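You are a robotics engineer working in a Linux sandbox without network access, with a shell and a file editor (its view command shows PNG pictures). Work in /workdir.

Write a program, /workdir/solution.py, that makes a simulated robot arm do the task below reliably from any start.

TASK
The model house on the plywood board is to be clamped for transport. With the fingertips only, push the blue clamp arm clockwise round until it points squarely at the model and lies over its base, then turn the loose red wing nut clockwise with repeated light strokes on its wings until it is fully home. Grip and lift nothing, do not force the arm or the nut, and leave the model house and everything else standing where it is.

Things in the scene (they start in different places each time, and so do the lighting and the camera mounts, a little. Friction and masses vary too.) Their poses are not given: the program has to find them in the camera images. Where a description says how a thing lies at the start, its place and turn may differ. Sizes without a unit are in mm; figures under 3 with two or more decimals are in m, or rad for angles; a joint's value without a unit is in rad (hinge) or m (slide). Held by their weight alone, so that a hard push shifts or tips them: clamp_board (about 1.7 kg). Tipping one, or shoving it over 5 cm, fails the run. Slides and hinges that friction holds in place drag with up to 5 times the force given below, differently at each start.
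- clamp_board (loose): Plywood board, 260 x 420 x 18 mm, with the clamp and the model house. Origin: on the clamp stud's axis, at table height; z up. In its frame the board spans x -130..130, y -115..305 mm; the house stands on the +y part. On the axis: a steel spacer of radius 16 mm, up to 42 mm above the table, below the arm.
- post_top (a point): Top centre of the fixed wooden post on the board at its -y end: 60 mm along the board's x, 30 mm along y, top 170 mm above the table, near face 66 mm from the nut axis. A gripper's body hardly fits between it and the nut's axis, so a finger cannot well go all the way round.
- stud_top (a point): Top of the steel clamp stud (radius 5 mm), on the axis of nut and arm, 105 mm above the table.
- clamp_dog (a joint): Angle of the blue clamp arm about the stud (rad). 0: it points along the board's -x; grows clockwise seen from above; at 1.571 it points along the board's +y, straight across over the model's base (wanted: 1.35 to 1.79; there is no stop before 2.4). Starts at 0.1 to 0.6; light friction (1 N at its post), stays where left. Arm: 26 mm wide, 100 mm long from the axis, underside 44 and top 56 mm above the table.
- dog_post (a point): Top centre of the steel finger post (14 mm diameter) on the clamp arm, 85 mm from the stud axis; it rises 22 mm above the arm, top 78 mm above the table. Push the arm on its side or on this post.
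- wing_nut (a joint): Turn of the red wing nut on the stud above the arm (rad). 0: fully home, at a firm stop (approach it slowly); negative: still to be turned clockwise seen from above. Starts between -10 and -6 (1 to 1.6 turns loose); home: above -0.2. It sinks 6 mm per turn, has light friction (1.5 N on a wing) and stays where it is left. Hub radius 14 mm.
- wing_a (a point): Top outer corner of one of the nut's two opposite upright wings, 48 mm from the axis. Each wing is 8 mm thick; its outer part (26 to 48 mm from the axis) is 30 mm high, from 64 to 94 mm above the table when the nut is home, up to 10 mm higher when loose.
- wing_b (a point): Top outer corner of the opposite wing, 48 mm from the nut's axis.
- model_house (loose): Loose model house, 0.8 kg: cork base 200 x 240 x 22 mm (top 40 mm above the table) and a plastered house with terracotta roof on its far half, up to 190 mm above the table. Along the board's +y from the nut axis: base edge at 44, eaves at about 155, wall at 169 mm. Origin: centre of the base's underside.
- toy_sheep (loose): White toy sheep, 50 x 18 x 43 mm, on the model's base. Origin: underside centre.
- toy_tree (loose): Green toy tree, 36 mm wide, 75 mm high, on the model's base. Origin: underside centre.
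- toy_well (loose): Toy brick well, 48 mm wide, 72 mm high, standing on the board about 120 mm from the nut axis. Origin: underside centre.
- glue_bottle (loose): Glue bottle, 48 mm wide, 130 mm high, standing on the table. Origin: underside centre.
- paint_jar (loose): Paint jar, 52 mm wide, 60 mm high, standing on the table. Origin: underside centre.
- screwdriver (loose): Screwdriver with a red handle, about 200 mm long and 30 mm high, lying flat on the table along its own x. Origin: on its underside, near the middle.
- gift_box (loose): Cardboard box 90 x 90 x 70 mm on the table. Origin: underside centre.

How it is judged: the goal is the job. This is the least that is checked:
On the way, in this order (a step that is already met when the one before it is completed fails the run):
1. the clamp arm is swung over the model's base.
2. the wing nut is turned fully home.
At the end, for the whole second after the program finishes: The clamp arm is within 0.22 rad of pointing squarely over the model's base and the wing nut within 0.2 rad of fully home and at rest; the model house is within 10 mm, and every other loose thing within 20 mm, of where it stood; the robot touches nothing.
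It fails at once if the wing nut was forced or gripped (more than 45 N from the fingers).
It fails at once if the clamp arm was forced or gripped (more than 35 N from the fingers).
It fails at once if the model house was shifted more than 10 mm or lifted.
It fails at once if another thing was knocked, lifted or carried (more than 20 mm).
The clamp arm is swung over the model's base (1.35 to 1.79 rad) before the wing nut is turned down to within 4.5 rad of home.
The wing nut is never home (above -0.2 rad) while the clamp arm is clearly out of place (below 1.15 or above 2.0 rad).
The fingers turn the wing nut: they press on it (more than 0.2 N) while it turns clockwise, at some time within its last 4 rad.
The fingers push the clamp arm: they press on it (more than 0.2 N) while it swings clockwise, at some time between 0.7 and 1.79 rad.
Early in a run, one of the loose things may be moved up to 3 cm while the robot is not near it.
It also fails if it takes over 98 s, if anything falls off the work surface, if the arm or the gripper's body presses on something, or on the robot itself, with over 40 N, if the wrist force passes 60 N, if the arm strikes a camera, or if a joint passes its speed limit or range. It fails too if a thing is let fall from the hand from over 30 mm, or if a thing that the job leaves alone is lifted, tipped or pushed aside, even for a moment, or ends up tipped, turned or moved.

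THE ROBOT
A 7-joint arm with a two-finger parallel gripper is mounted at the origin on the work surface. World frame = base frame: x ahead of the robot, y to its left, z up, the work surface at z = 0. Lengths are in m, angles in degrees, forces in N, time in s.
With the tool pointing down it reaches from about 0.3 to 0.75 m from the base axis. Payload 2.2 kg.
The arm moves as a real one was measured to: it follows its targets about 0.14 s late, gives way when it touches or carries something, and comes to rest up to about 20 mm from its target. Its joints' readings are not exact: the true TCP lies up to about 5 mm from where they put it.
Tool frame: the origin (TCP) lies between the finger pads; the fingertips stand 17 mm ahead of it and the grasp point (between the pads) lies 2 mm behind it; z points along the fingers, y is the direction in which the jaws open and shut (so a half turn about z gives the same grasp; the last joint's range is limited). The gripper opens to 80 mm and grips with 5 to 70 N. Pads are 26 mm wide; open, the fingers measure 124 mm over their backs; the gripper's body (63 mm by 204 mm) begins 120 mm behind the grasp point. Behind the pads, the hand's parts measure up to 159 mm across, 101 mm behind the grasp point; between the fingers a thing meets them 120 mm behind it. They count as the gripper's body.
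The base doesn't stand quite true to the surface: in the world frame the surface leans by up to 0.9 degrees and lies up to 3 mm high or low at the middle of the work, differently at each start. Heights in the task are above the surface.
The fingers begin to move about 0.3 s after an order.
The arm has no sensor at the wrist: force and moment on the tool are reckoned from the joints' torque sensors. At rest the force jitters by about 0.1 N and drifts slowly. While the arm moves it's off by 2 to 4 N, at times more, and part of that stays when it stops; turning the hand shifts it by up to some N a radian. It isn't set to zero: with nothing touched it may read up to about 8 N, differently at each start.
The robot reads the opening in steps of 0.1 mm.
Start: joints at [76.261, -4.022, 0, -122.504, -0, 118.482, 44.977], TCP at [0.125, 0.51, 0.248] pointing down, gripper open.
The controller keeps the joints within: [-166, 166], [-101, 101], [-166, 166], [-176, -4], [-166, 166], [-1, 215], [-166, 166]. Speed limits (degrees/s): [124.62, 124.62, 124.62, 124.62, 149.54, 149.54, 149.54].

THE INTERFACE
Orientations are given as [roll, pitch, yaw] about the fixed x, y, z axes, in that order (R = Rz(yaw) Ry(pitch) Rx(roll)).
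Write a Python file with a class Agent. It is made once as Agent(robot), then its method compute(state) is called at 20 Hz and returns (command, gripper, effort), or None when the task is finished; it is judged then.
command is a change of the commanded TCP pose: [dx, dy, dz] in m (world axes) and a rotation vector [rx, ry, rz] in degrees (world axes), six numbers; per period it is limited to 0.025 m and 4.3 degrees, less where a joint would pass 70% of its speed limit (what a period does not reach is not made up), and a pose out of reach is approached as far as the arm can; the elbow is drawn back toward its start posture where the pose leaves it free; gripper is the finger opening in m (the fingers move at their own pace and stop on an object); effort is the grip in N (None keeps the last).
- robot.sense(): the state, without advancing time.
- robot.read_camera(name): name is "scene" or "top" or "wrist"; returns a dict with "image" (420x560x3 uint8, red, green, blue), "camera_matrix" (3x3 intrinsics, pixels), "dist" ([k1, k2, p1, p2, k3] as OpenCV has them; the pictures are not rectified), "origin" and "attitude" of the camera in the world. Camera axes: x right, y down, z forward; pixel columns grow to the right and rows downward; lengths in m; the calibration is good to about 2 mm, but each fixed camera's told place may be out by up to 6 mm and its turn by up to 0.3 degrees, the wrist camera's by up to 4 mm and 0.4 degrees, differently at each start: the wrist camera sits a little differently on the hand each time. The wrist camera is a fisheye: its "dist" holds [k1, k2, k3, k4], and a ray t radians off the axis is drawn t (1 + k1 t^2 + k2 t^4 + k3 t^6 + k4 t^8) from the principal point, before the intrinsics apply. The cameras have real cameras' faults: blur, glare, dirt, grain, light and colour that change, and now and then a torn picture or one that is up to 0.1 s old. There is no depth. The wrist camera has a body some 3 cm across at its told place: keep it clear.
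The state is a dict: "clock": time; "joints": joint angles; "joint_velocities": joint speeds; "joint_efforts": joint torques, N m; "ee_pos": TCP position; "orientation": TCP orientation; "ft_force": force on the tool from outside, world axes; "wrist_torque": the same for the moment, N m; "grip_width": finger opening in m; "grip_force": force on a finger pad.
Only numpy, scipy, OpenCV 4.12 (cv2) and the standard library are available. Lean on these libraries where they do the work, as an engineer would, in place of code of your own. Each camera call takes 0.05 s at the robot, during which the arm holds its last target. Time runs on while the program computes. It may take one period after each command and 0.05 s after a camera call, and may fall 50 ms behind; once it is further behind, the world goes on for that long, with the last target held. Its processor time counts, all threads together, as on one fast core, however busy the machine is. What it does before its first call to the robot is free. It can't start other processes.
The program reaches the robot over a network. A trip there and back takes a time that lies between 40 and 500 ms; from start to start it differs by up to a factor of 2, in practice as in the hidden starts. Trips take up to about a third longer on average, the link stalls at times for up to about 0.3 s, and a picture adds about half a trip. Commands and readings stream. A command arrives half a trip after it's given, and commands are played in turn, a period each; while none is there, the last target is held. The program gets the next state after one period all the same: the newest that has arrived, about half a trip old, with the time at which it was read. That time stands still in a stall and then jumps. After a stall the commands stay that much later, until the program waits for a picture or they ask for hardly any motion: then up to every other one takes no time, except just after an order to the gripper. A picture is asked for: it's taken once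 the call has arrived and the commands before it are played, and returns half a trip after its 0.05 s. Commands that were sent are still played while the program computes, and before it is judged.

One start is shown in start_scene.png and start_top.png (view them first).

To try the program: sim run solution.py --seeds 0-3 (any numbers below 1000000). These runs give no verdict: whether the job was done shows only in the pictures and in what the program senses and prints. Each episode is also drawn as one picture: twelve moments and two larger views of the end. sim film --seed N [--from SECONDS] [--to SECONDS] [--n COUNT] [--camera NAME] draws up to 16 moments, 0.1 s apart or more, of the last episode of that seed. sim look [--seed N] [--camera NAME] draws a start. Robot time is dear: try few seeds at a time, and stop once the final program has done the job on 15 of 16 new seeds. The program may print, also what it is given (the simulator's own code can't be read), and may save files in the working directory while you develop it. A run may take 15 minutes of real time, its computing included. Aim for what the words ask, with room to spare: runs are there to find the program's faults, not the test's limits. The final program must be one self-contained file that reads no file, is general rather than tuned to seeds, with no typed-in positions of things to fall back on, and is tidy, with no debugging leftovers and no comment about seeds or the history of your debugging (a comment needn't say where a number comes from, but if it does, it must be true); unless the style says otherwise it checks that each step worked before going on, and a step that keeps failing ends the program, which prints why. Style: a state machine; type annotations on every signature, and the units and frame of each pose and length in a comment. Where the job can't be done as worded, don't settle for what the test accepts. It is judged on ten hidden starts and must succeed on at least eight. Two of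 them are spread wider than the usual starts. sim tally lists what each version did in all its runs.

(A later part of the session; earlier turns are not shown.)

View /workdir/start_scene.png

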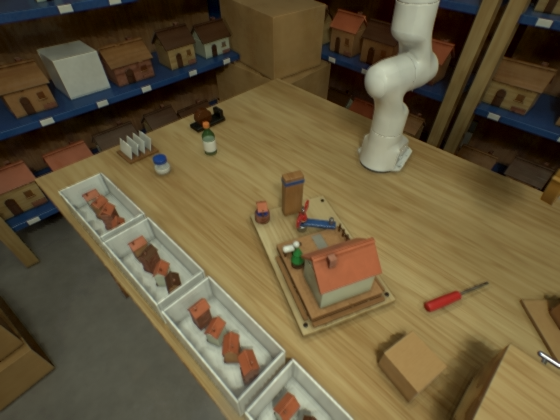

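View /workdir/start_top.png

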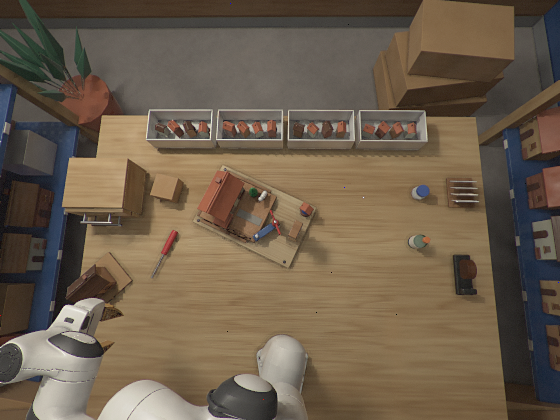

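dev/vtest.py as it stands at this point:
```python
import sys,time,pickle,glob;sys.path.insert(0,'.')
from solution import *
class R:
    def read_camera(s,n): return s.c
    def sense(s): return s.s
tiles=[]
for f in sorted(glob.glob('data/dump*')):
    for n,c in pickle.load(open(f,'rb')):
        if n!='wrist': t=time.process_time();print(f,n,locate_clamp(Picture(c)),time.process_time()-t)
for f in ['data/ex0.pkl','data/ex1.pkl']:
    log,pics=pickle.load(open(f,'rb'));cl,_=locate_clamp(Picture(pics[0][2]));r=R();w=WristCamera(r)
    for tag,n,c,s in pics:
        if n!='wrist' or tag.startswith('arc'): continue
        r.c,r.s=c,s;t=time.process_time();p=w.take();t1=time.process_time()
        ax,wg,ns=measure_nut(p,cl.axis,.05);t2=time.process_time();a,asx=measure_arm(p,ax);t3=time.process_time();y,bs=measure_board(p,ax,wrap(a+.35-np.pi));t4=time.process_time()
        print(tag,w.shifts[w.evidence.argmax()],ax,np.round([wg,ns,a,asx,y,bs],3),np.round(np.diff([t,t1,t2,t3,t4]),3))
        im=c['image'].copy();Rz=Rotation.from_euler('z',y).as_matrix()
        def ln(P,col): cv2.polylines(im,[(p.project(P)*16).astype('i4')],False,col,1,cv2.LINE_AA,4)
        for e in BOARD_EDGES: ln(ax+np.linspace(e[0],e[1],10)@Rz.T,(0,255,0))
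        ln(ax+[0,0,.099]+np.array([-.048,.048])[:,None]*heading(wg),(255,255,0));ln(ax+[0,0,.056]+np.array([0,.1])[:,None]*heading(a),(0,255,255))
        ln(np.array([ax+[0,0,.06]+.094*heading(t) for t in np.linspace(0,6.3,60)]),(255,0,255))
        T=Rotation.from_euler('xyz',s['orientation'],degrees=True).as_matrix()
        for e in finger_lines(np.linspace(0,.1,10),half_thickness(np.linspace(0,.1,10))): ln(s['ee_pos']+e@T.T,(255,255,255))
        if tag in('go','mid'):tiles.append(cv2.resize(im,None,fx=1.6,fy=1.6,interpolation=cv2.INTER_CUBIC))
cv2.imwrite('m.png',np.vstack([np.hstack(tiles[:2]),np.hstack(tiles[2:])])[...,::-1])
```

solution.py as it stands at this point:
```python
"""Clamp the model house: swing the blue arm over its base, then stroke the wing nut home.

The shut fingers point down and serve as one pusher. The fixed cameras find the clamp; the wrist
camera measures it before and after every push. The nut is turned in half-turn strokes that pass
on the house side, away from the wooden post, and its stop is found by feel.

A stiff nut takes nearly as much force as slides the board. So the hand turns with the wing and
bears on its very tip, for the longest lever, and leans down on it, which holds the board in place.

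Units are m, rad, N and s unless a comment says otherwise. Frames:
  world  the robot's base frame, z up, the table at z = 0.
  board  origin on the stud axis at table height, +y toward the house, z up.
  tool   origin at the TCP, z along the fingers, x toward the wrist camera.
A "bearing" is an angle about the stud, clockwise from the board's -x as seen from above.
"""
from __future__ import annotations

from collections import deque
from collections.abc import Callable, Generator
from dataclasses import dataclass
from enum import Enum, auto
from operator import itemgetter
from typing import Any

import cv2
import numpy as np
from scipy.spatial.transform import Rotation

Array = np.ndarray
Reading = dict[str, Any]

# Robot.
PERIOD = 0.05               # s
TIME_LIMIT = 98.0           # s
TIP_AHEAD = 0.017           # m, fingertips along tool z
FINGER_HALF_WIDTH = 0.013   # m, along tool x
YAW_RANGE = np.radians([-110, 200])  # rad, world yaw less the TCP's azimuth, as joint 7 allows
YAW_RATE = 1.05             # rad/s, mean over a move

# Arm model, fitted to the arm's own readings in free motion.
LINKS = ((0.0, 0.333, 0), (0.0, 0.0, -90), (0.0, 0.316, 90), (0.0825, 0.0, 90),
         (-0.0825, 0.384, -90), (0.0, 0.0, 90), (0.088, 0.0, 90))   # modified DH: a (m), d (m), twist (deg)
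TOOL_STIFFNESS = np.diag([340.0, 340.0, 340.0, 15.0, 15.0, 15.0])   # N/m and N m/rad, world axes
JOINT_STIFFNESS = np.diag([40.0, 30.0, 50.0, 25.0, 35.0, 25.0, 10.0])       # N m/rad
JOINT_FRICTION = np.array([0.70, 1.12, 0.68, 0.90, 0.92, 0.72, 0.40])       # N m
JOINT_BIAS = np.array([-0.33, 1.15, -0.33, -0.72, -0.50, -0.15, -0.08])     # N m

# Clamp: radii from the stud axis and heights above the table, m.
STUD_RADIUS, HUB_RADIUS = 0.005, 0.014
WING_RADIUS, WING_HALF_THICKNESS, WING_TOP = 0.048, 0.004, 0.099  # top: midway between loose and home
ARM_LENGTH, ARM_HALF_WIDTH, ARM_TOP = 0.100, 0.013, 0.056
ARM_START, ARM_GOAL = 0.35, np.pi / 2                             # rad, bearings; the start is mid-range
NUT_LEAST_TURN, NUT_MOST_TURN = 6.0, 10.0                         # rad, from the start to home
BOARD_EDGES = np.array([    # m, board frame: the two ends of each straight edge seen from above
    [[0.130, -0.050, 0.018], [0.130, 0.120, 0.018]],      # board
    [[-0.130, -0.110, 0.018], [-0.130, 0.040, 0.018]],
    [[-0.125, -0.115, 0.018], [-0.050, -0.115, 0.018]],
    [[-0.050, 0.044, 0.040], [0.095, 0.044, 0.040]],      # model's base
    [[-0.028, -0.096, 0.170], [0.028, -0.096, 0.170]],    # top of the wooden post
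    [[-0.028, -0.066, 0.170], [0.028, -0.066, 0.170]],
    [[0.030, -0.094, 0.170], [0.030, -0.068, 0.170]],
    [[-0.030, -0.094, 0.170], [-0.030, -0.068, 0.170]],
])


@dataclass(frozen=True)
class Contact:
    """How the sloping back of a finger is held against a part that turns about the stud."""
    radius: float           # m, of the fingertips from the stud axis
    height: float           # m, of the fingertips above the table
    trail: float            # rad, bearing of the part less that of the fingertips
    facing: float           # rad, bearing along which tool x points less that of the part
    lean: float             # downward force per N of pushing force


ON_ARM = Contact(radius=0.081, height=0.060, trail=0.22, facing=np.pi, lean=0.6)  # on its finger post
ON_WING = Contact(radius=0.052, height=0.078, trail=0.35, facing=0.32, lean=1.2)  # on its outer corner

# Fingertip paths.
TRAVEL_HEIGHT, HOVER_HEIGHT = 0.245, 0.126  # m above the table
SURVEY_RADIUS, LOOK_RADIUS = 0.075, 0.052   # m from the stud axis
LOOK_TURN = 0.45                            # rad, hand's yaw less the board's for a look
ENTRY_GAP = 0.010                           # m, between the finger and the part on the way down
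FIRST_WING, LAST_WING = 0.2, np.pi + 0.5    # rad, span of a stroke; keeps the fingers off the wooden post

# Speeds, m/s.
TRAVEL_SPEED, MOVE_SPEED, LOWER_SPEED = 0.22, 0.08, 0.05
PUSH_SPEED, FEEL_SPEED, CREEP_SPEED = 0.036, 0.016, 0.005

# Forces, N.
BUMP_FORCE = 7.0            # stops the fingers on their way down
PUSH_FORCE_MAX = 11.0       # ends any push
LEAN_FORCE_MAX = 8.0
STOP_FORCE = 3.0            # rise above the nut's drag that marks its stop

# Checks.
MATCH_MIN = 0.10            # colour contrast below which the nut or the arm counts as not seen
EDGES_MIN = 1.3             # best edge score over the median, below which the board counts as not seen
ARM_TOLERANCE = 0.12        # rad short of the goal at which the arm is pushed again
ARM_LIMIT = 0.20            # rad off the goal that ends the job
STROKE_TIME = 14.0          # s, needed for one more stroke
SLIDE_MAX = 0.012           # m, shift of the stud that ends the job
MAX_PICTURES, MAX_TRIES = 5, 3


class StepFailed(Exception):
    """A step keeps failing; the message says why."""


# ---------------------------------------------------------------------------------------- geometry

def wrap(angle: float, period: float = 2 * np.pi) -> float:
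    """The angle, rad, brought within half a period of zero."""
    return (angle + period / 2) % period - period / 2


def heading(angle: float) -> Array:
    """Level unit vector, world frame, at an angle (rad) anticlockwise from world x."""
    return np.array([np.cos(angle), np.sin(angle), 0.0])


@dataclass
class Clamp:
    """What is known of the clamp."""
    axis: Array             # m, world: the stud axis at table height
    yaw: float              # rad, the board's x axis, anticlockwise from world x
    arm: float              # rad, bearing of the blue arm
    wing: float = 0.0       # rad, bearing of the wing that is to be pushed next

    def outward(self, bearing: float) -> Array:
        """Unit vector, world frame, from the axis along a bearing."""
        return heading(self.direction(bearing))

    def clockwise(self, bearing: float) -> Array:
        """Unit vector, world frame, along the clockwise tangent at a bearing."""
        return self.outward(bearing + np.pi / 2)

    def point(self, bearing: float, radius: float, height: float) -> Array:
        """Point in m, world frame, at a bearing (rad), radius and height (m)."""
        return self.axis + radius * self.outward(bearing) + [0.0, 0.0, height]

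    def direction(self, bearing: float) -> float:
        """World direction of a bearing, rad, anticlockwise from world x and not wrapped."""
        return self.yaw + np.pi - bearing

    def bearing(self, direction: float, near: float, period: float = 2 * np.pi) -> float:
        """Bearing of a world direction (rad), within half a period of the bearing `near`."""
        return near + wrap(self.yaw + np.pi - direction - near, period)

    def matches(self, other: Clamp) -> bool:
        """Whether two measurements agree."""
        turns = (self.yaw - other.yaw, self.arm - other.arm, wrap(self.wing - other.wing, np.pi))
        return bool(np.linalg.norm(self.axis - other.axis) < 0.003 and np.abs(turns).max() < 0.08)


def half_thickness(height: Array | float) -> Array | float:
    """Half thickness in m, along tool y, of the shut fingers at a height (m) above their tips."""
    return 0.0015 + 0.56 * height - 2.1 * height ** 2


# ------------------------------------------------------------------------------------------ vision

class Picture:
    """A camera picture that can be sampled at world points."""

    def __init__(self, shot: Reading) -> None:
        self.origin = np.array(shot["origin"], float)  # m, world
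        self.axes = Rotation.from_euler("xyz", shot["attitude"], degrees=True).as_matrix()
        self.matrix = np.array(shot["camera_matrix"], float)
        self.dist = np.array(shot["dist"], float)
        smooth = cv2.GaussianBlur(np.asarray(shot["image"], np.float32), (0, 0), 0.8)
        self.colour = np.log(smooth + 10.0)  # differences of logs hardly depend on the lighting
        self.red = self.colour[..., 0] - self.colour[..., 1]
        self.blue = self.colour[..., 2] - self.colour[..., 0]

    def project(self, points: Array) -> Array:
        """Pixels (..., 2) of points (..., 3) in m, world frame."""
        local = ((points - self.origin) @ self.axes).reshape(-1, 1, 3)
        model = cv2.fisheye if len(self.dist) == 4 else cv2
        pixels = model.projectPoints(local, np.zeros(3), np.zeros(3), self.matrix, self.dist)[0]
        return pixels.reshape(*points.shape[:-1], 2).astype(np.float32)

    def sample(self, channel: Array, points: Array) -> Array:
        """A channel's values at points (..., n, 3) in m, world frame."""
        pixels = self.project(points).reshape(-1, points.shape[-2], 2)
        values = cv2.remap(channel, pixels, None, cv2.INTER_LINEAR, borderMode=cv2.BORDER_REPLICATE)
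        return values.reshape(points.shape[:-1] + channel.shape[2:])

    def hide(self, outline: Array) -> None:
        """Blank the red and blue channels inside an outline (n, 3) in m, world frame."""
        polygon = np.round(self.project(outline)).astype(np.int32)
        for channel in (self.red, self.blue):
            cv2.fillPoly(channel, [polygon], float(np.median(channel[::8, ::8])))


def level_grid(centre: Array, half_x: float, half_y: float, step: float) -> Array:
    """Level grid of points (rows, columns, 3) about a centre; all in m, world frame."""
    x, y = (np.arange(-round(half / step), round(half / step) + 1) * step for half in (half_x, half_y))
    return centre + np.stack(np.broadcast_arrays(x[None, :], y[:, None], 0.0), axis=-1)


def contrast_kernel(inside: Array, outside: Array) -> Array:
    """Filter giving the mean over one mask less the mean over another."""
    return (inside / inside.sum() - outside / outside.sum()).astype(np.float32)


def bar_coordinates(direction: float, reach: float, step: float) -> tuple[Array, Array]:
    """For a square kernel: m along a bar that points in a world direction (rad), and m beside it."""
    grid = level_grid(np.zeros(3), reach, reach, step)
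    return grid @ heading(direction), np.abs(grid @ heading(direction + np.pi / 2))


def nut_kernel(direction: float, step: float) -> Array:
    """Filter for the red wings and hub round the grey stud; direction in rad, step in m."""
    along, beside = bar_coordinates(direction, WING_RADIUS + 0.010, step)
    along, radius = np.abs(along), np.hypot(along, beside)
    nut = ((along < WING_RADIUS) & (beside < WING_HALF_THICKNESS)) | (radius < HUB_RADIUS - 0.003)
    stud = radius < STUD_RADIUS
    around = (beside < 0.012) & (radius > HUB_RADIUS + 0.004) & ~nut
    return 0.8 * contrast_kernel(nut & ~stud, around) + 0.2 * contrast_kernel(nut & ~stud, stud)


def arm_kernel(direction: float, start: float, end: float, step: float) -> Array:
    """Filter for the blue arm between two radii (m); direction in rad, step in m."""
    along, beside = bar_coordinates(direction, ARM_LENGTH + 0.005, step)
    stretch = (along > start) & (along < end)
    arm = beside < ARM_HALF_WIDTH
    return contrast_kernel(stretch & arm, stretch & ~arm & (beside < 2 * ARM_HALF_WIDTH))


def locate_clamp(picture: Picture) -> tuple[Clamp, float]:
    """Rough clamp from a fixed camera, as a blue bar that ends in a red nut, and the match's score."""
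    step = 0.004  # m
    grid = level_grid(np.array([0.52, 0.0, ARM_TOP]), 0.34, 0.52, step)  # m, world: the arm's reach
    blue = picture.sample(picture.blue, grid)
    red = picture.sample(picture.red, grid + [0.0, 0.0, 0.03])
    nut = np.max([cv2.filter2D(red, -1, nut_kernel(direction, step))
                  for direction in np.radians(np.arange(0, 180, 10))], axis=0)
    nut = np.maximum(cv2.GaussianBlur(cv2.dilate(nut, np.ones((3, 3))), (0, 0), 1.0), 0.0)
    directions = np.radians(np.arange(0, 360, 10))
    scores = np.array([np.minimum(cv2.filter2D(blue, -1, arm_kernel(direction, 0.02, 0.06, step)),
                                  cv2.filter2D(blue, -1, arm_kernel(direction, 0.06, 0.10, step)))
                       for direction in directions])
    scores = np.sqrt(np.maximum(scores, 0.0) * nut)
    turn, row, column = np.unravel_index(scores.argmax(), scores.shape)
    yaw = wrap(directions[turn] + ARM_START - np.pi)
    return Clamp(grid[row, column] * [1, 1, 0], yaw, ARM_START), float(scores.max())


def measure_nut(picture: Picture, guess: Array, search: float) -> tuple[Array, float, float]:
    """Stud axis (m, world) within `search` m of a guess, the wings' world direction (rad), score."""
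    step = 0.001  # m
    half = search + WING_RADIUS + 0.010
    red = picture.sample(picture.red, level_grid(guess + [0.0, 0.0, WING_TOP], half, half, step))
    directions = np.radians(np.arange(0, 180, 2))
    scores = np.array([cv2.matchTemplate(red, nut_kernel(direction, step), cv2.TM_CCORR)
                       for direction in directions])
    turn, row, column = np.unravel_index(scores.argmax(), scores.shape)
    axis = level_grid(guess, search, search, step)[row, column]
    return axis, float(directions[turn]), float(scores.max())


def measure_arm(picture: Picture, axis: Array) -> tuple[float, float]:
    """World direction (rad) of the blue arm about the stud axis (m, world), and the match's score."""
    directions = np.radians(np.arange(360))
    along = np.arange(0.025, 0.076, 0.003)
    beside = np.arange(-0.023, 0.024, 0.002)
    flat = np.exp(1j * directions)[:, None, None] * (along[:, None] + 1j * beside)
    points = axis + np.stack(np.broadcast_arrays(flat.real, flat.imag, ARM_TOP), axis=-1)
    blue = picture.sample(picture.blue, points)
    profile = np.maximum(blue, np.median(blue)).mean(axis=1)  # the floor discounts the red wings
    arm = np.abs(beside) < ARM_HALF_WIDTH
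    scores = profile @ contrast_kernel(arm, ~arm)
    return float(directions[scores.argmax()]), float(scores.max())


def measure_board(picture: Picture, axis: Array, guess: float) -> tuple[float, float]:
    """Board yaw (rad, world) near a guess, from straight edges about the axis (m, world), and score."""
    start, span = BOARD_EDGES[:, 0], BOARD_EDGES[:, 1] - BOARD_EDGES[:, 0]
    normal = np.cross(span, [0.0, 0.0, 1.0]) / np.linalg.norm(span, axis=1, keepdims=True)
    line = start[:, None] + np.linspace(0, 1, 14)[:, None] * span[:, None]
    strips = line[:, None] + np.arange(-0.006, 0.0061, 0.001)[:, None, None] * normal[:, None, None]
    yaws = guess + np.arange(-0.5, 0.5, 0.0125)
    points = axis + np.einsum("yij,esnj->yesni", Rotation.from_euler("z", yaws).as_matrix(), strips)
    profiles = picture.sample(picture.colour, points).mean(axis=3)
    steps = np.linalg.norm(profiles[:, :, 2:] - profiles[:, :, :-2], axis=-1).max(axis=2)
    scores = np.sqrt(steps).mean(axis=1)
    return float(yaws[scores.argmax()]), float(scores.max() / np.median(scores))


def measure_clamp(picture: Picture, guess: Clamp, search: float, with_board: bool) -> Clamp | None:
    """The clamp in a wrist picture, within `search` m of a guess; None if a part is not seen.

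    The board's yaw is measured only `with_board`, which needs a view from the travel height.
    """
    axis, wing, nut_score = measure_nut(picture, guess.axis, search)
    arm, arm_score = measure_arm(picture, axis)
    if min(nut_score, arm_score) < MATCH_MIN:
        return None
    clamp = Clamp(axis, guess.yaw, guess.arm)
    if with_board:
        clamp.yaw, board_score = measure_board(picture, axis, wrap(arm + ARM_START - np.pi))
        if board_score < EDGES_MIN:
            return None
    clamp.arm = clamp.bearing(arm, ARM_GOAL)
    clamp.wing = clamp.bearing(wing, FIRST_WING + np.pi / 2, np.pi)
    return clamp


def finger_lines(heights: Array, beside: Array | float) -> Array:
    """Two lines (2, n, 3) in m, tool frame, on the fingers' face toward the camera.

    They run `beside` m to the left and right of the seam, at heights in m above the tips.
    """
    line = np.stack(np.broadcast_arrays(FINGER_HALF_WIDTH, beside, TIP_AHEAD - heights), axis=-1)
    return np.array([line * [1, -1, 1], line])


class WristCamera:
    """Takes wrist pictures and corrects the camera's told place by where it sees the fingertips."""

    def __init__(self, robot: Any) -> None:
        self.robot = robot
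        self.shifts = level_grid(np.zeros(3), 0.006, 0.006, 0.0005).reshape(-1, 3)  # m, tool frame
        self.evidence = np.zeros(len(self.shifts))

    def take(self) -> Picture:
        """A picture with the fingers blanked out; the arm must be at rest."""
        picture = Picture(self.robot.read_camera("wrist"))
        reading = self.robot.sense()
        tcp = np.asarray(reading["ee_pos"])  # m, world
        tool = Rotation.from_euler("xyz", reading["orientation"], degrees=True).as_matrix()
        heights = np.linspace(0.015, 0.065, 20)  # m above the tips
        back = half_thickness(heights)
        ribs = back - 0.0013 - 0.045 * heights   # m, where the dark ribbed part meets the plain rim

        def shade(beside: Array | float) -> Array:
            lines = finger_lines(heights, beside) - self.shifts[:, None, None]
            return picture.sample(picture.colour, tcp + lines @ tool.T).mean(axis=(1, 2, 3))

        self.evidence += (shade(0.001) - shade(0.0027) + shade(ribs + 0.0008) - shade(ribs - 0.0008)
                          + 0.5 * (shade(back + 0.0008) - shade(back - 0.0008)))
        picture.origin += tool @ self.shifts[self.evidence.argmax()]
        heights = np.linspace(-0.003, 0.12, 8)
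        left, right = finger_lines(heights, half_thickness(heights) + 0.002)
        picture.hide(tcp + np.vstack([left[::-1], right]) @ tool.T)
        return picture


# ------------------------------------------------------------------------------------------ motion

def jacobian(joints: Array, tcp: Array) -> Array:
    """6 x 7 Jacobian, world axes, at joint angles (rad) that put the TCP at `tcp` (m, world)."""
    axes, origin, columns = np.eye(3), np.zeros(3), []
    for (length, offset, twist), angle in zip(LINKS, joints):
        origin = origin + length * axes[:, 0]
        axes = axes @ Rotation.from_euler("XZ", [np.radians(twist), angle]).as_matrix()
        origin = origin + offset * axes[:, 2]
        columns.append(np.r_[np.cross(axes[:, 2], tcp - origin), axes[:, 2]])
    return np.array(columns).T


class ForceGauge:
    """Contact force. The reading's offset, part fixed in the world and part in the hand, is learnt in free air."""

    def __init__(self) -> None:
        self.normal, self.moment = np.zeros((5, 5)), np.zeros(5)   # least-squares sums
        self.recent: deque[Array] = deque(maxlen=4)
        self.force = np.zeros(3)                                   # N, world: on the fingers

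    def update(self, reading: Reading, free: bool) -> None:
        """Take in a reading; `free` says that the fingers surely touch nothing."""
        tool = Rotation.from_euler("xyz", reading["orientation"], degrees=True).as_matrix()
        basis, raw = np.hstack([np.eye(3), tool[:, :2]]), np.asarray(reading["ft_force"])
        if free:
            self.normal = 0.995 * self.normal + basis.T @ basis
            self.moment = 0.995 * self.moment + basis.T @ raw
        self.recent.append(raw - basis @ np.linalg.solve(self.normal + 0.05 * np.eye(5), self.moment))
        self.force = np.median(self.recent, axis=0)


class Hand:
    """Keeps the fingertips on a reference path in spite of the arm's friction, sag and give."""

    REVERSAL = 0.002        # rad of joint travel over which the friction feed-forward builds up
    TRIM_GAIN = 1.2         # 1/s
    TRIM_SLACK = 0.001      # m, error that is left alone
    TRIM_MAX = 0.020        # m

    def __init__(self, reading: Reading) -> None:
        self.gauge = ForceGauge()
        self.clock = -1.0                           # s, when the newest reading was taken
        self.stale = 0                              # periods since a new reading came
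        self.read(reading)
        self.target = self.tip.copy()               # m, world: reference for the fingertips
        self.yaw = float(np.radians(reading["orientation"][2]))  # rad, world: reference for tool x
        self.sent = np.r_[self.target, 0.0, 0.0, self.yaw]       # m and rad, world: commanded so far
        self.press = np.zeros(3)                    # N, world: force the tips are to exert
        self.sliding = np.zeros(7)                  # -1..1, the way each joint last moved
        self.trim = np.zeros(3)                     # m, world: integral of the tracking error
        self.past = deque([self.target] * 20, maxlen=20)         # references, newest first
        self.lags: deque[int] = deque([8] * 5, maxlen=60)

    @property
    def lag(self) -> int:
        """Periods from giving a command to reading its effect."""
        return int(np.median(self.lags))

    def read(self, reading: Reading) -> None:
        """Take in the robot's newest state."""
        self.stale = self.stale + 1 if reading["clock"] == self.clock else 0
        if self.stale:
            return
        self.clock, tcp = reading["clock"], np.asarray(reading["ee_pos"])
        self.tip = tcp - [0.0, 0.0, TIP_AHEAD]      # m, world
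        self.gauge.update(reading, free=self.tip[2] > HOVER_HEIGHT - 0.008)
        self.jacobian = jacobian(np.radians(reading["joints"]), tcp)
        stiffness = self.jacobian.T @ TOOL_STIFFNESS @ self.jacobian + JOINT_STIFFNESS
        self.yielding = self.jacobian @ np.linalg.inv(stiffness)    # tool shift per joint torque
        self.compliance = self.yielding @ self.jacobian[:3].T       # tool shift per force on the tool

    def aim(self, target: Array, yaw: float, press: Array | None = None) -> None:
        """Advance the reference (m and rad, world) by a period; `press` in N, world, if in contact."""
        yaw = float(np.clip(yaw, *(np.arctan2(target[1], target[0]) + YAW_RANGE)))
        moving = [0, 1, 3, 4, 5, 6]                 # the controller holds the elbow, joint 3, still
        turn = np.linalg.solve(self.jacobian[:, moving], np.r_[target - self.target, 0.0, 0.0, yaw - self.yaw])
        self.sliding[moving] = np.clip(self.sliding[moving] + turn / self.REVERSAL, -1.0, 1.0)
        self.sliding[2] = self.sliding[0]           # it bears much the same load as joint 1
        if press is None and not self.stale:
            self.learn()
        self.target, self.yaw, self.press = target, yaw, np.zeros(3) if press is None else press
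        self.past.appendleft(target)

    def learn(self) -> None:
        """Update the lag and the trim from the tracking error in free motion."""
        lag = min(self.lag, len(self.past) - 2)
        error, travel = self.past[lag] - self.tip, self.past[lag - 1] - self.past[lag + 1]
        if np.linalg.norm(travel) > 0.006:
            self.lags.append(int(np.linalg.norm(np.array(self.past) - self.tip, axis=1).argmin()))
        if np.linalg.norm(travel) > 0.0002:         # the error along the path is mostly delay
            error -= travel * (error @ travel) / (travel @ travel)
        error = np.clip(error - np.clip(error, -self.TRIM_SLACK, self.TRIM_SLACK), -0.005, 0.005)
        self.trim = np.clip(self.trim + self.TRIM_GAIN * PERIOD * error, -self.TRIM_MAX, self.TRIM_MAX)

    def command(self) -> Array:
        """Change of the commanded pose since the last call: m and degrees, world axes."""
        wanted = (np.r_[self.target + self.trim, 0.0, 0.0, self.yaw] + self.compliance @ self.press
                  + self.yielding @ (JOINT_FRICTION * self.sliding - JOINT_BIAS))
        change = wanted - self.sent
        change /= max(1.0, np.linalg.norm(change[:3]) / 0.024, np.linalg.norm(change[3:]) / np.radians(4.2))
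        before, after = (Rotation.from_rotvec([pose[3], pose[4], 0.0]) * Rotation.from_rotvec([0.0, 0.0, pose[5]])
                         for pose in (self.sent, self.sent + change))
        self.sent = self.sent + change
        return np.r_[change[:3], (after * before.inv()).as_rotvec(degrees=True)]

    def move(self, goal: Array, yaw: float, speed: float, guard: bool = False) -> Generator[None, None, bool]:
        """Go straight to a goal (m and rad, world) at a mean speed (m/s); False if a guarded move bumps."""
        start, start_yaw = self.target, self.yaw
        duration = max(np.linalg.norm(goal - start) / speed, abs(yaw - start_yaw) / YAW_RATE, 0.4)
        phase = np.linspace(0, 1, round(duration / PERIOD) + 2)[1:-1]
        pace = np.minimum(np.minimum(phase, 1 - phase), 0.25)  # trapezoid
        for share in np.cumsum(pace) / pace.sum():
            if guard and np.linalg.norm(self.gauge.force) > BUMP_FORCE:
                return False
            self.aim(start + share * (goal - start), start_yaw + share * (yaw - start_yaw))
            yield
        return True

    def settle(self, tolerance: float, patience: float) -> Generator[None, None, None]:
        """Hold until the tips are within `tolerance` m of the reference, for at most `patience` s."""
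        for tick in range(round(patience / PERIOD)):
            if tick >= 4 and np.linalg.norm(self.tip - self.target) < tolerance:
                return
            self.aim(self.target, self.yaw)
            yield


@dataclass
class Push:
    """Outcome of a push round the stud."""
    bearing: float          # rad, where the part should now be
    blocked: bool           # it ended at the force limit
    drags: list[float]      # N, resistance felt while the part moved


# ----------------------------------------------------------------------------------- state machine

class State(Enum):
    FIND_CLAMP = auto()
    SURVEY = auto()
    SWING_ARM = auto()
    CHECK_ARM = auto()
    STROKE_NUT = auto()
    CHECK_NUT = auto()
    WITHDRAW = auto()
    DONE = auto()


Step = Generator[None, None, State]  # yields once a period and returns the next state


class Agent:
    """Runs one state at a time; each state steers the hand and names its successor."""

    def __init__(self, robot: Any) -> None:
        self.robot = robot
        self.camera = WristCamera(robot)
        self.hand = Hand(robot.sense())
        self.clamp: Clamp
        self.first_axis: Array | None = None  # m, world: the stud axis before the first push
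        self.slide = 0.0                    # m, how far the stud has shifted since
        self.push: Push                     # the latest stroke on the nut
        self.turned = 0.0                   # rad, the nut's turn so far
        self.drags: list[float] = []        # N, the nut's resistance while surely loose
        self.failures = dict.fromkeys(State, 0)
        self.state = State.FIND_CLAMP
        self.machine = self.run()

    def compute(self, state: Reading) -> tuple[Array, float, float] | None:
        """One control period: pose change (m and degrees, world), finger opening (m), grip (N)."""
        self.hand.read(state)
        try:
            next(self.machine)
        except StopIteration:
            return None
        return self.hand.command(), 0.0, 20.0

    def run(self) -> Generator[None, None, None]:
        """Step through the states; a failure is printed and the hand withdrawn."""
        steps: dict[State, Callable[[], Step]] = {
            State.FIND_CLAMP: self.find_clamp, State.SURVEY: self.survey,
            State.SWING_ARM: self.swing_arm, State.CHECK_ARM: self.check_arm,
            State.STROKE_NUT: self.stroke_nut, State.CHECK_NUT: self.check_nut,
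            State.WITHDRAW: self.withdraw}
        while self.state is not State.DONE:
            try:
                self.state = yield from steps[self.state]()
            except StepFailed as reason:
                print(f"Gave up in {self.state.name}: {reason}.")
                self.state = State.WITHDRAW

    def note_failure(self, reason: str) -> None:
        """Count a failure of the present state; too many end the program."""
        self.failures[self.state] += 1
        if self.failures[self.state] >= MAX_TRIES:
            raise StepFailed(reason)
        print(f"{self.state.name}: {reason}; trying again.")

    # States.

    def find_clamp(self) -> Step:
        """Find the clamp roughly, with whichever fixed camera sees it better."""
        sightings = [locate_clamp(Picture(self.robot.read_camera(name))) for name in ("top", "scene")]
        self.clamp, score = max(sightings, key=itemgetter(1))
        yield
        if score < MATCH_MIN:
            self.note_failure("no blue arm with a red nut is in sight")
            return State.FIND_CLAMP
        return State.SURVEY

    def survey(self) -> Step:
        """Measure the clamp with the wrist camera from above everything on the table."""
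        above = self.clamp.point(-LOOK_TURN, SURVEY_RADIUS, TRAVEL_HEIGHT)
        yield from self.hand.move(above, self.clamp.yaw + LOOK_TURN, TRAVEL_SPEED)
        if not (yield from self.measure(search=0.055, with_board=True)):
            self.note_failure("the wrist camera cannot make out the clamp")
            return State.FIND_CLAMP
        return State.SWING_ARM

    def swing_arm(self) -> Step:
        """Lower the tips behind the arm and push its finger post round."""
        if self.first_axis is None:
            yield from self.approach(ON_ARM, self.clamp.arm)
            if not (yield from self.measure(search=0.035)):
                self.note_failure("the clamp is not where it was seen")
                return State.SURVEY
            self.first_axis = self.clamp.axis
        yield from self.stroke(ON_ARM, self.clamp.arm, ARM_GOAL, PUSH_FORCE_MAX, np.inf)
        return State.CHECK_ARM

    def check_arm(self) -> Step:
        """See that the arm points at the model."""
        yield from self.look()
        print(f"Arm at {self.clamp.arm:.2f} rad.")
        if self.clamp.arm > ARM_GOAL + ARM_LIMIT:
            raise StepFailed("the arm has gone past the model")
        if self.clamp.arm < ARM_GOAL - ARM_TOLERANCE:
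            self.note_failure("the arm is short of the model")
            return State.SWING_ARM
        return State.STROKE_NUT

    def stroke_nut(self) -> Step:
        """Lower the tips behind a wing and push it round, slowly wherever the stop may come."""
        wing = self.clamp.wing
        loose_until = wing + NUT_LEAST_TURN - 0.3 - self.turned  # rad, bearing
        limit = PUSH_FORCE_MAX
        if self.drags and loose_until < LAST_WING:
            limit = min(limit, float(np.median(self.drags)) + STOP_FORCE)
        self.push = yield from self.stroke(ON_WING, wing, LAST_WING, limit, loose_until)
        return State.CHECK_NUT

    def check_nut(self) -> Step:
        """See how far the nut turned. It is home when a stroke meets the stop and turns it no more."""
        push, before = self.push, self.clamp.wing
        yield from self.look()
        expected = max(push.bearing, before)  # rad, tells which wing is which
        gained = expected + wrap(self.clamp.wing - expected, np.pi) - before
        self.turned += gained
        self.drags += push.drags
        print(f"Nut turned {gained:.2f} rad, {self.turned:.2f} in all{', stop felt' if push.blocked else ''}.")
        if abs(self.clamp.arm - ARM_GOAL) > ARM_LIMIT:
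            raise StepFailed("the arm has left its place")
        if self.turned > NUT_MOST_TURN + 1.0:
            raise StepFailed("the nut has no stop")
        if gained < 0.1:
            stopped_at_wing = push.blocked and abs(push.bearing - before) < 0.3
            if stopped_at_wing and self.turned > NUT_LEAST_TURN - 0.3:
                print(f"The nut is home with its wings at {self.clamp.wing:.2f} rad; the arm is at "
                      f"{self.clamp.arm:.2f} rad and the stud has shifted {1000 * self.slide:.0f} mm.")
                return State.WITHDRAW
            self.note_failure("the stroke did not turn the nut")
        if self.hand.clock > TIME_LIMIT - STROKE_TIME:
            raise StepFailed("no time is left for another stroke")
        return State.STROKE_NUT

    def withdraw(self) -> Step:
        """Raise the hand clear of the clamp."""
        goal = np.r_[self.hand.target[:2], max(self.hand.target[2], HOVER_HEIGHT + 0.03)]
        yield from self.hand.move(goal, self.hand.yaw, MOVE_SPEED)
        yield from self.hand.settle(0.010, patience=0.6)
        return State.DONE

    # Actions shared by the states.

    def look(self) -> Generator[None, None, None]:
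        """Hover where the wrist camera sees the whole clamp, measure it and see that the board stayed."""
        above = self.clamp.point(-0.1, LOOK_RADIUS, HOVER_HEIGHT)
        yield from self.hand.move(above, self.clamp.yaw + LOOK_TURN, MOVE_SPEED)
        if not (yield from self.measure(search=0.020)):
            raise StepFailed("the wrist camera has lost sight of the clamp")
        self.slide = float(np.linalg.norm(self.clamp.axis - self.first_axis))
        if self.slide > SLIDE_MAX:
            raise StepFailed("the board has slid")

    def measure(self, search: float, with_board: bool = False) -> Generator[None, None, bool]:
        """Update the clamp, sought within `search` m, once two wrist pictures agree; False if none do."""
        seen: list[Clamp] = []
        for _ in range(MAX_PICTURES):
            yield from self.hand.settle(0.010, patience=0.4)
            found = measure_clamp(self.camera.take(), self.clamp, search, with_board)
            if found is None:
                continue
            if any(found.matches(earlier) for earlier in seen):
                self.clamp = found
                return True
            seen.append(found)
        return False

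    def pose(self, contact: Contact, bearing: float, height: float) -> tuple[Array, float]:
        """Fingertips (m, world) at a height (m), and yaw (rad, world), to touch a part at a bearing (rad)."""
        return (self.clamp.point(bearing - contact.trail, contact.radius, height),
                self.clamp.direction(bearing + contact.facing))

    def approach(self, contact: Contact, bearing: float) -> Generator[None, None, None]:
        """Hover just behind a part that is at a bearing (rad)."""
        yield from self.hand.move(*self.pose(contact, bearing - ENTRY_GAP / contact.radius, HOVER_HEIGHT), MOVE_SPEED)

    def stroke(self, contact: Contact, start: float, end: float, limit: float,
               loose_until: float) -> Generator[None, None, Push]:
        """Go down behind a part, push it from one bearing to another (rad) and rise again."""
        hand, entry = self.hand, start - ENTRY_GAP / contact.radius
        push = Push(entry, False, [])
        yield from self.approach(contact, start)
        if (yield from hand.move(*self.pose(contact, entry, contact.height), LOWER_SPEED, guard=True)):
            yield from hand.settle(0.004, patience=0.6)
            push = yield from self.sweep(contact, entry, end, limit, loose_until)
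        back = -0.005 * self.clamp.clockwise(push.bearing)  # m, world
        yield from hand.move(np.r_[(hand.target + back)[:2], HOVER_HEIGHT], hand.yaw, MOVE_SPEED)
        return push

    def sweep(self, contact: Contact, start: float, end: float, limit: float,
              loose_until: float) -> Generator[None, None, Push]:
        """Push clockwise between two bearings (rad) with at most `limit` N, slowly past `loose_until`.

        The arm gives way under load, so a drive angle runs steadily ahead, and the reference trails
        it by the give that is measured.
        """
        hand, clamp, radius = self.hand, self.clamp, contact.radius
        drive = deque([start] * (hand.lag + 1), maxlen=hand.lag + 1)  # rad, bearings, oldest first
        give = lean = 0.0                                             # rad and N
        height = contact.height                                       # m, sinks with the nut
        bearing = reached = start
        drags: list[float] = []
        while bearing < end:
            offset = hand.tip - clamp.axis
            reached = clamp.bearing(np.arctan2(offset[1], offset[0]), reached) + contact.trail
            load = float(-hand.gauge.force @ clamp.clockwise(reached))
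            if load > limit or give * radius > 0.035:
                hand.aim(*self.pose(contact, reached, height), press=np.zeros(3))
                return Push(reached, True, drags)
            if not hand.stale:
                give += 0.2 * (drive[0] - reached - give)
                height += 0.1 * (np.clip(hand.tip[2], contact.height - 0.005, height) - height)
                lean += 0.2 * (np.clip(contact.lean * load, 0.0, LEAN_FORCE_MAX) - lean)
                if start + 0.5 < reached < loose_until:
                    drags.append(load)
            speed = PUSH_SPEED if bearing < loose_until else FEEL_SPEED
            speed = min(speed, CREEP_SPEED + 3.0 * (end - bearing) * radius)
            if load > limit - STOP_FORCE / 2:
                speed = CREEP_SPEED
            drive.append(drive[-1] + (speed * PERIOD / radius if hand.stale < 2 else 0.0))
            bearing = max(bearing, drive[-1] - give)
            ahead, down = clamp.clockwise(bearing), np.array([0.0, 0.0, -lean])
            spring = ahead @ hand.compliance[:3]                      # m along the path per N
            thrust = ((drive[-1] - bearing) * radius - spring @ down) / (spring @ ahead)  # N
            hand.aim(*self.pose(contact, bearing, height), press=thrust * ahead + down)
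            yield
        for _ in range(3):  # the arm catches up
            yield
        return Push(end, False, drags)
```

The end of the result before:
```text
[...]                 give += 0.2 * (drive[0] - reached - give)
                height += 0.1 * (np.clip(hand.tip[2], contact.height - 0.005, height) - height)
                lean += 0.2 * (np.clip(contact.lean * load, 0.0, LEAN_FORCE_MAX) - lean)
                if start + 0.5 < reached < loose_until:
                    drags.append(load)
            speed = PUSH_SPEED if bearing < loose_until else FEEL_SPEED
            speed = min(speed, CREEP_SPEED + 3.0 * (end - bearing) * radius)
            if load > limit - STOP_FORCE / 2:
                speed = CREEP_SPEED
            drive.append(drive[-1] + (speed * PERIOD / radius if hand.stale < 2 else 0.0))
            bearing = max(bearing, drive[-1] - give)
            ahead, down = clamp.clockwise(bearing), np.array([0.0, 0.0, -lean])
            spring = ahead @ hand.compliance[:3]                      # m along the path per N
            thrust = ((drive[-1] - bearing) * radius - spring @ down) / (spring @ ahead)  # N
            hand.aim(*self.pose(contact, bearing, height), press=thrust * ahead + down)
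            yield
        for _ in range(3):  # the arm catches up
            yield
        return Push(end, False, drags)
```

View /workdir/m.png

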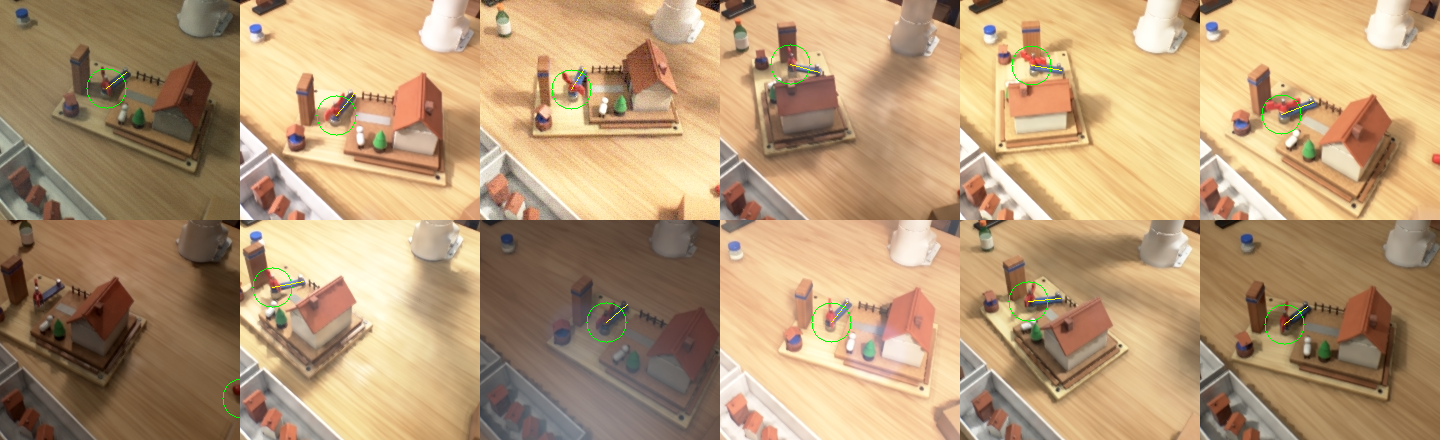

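```bash
cd /workdir; python3 - <<'E'
s=open('solution.py').read()
def rep(a,b,new):
    global s
    i=s.index(a);j=s.index(b,i) if b else len(s);s=s[:i]+new+s[j:]
def sub(a,b):
    global s
    assert a in s,a
    s=s.replace(a,b)
rep("def locate_clamp","def measure_nut",'''def clamp_scores(picture: Picture, grid: Array, directions: Array, step: float) -> Array:
    """Match of a blue bar that ends in a red nut, for each world direction (rad) and stud place.

    The places are a level grid at table height, in m, world frame, `step` m apart.
    """
    blue = picture.sample(picture.blue, grid + [0.0, 0.0, ARM_TOP])
    red = picture.sample(picture.red, grid + [0.0, 0.0, WING_TOP - 0.013])
    nut = np.max([cv2.filter2D(red, -1, nut_kernel(direction, step))
                  for direction in directions[directions < np.pi]], axis=0)
    nut = cv2.GaussianBlur(cv2.dilate(nut, np.ones((3, 3))), (0, 0), 1.0)
    arm = np.array([np.minimum(cv2.filter2D(blue, -1, arm_kernel(direction, 0.02, 0.06, step)),
                               cv2.filter2D(blue, -1, arm_kernel(direction, 0.06, 0.10, step)))
                    for direction in directions])
    return np.sqrt(np.maximum(arm, 0.0) * np.maximum(nut, 0.0))


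def locate_clamp(top: Picture, scene: Picture, rejected: list[Array]) -> Clamp | None:
    """Rough clamp from the fixed cameras, away from rejected places (m, world); None if there is none."""
    step = 0.004  # m
    grid = level_grid(np.array([0.52, 0.0, 0.0]), 0.34, 0.52, step)  # m, world: the robot's reach
    directions = np.radians(np.arange(0, 360, 10))
    scores = 0.7 * clamp_scores(top, grid, directions, step) + 0.3 * clamp_scores(scene, grid, directions, step)
    for place in rejected:
        scores[:, np.linalg.norm(grid - place, axis=-1) < 0.05] = 0.0
    turn, row, column = np.unravel_index(scores.argmax(), scores.shape)
    if scores.max() < MATCH_MIN:
        return None
    return Clamp(grid[row, column], wrap(directions[turn] + ARM_START - np.pi), ARM_START)


''')
rep("    def find_clamp","    def survey",'''    def find_clamp(self) -> Step:
        """Find the clamp roughly with the two fixed cameras."""
        top, scene = (Picture(self.robot.read_camera(name)) for name in ("top", "scene"))
        found = locate_clamp(top, scene, self.rejected)
        yield
        if found is None:
            self.note_failure("no blue arm with a red nut is in sight")
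            return State.FIND_CLAMP
        self.clamp = found
        return State.SURVEY

''')
sub('''            self.note_failure("the wrist camera cannot make out the clamp")
''','''            self.note_failure("the wrist camera cannot make out the clamp")
            self.rejected.append(self.clamp.axis)
''')
rep("        self.first_axis: Array","        self.failures =",'''        self.rejected: list[Array] = []         # m, world: places where the wrist camera saw no clamp
        self.first_axis: Array | None = None    # m, world: the stud axis before the first push
        self.slide = 0.0                        # m, how far the stud has shifted since
        self.push: Push                         # the latest stroke on the nut
        self.turned = 0.0                       # rad, the nut's turn so far
        self.drags: list[float] = []            # N, the nut's resistance while surely loose
''')
sub("from operator import itemgetter\n","")
sub("EDGES_MIN = 1.3 ","EDGES_MIN = 1.4 ")
sub("# Arm model, fitted to the arm's own readings in free motion.","# Robot model; stiffness, friction and bias are approximate, from its readings in free motion.")
sub("LEAN_FORCE_MAX = 8.0\n","LEAN_FORCE_MAX = 8.0        # downward\n")
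sub("in spite of the arm's friction","in spite of the robot's friction")
sub("The arm gives way under load","The robot gives way under load")
sub("# the arm catches up","# the robot catches up")
sub("the arm must be at rest","the robot must be at rest")
open('solution.py','w').write(s)
E
cat > dev/t3.py <<'E'
import sys,pickle,glob;sys.path.insert(0,'.')
from solution import *
src=open('solution.py').read();i=src.index('def locate_clamp');j=src.index('def measure_nut')
exec(src[i:j].replace("    if scores.max()","    print('%.2f'%scores.max(),grid[row,column,:2].round(3),end=' | ')\n    if scores.max()"))
for f in sorted(glob.glob('data/dump*')):
    d=pickle.load(open(f,'rb'));a,b=Picture(d[0][1]),Picture(d[1][1]);c=locate_clamp(a,b,[]);locate_clamp(a,b,[c.axis]);print(c)
E
python3 dev/t3.py; python3 -m pyflakes solution.py 2>&1 | head; awk 'length>120' solution.py; sim run solution.py --seeds 39
```

```text
0.32 [ 0.524 -0.032] | 0.16 [ 0.652 -0.508] | Clamp(axis=array([ 0.524, -0.032,  0.   ]), yaw=np.float64(0.699065850398866), arm=0.35, wing=0.0)
0.36 [ 0.444 -0.18 ] | 0.15 [ 0.604 -0.516] | Clamp(axis=array([ 0.444, -0.18 ,  0.   ]), yaw=np.float64(-0.8717304763960305), arm=0.35, wing=0.0)
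0.37 [0.528 0.124] | 0.14 [0.42  0.124] | Clamp(axis=array([0.528, 0.124, 0.   ]), yaw=np.float64(0.5245329251994333), arm=0.35, wing=0.0)
seed 39: ran (61.58 s, 1.9 s of it while the program computed)
  peaks (forces smoothed over 0.04 s; joint_speed as a share of its limit): {'wrist_N': 6.6, 'joint_speed': 0.56}
  printed:
    Arm at 1.57 rad.
    Nut turned 1.19 rad, 1.19 in all.
    Nut turned 3.21 rad, 4.40 in all.
    Nut turned 2.58 rad, 6.98 in all, stop felt.
    Nut turned 0.00 rad, 6.98 in all, stop felt.
    The nut is home with its wings at 3.14 rad; the arm is at 1.57 rad and the stud has shifted 1 mm.
seed 39 drawn, picture: /workdir/pics/film_12_39.png
1 run
```

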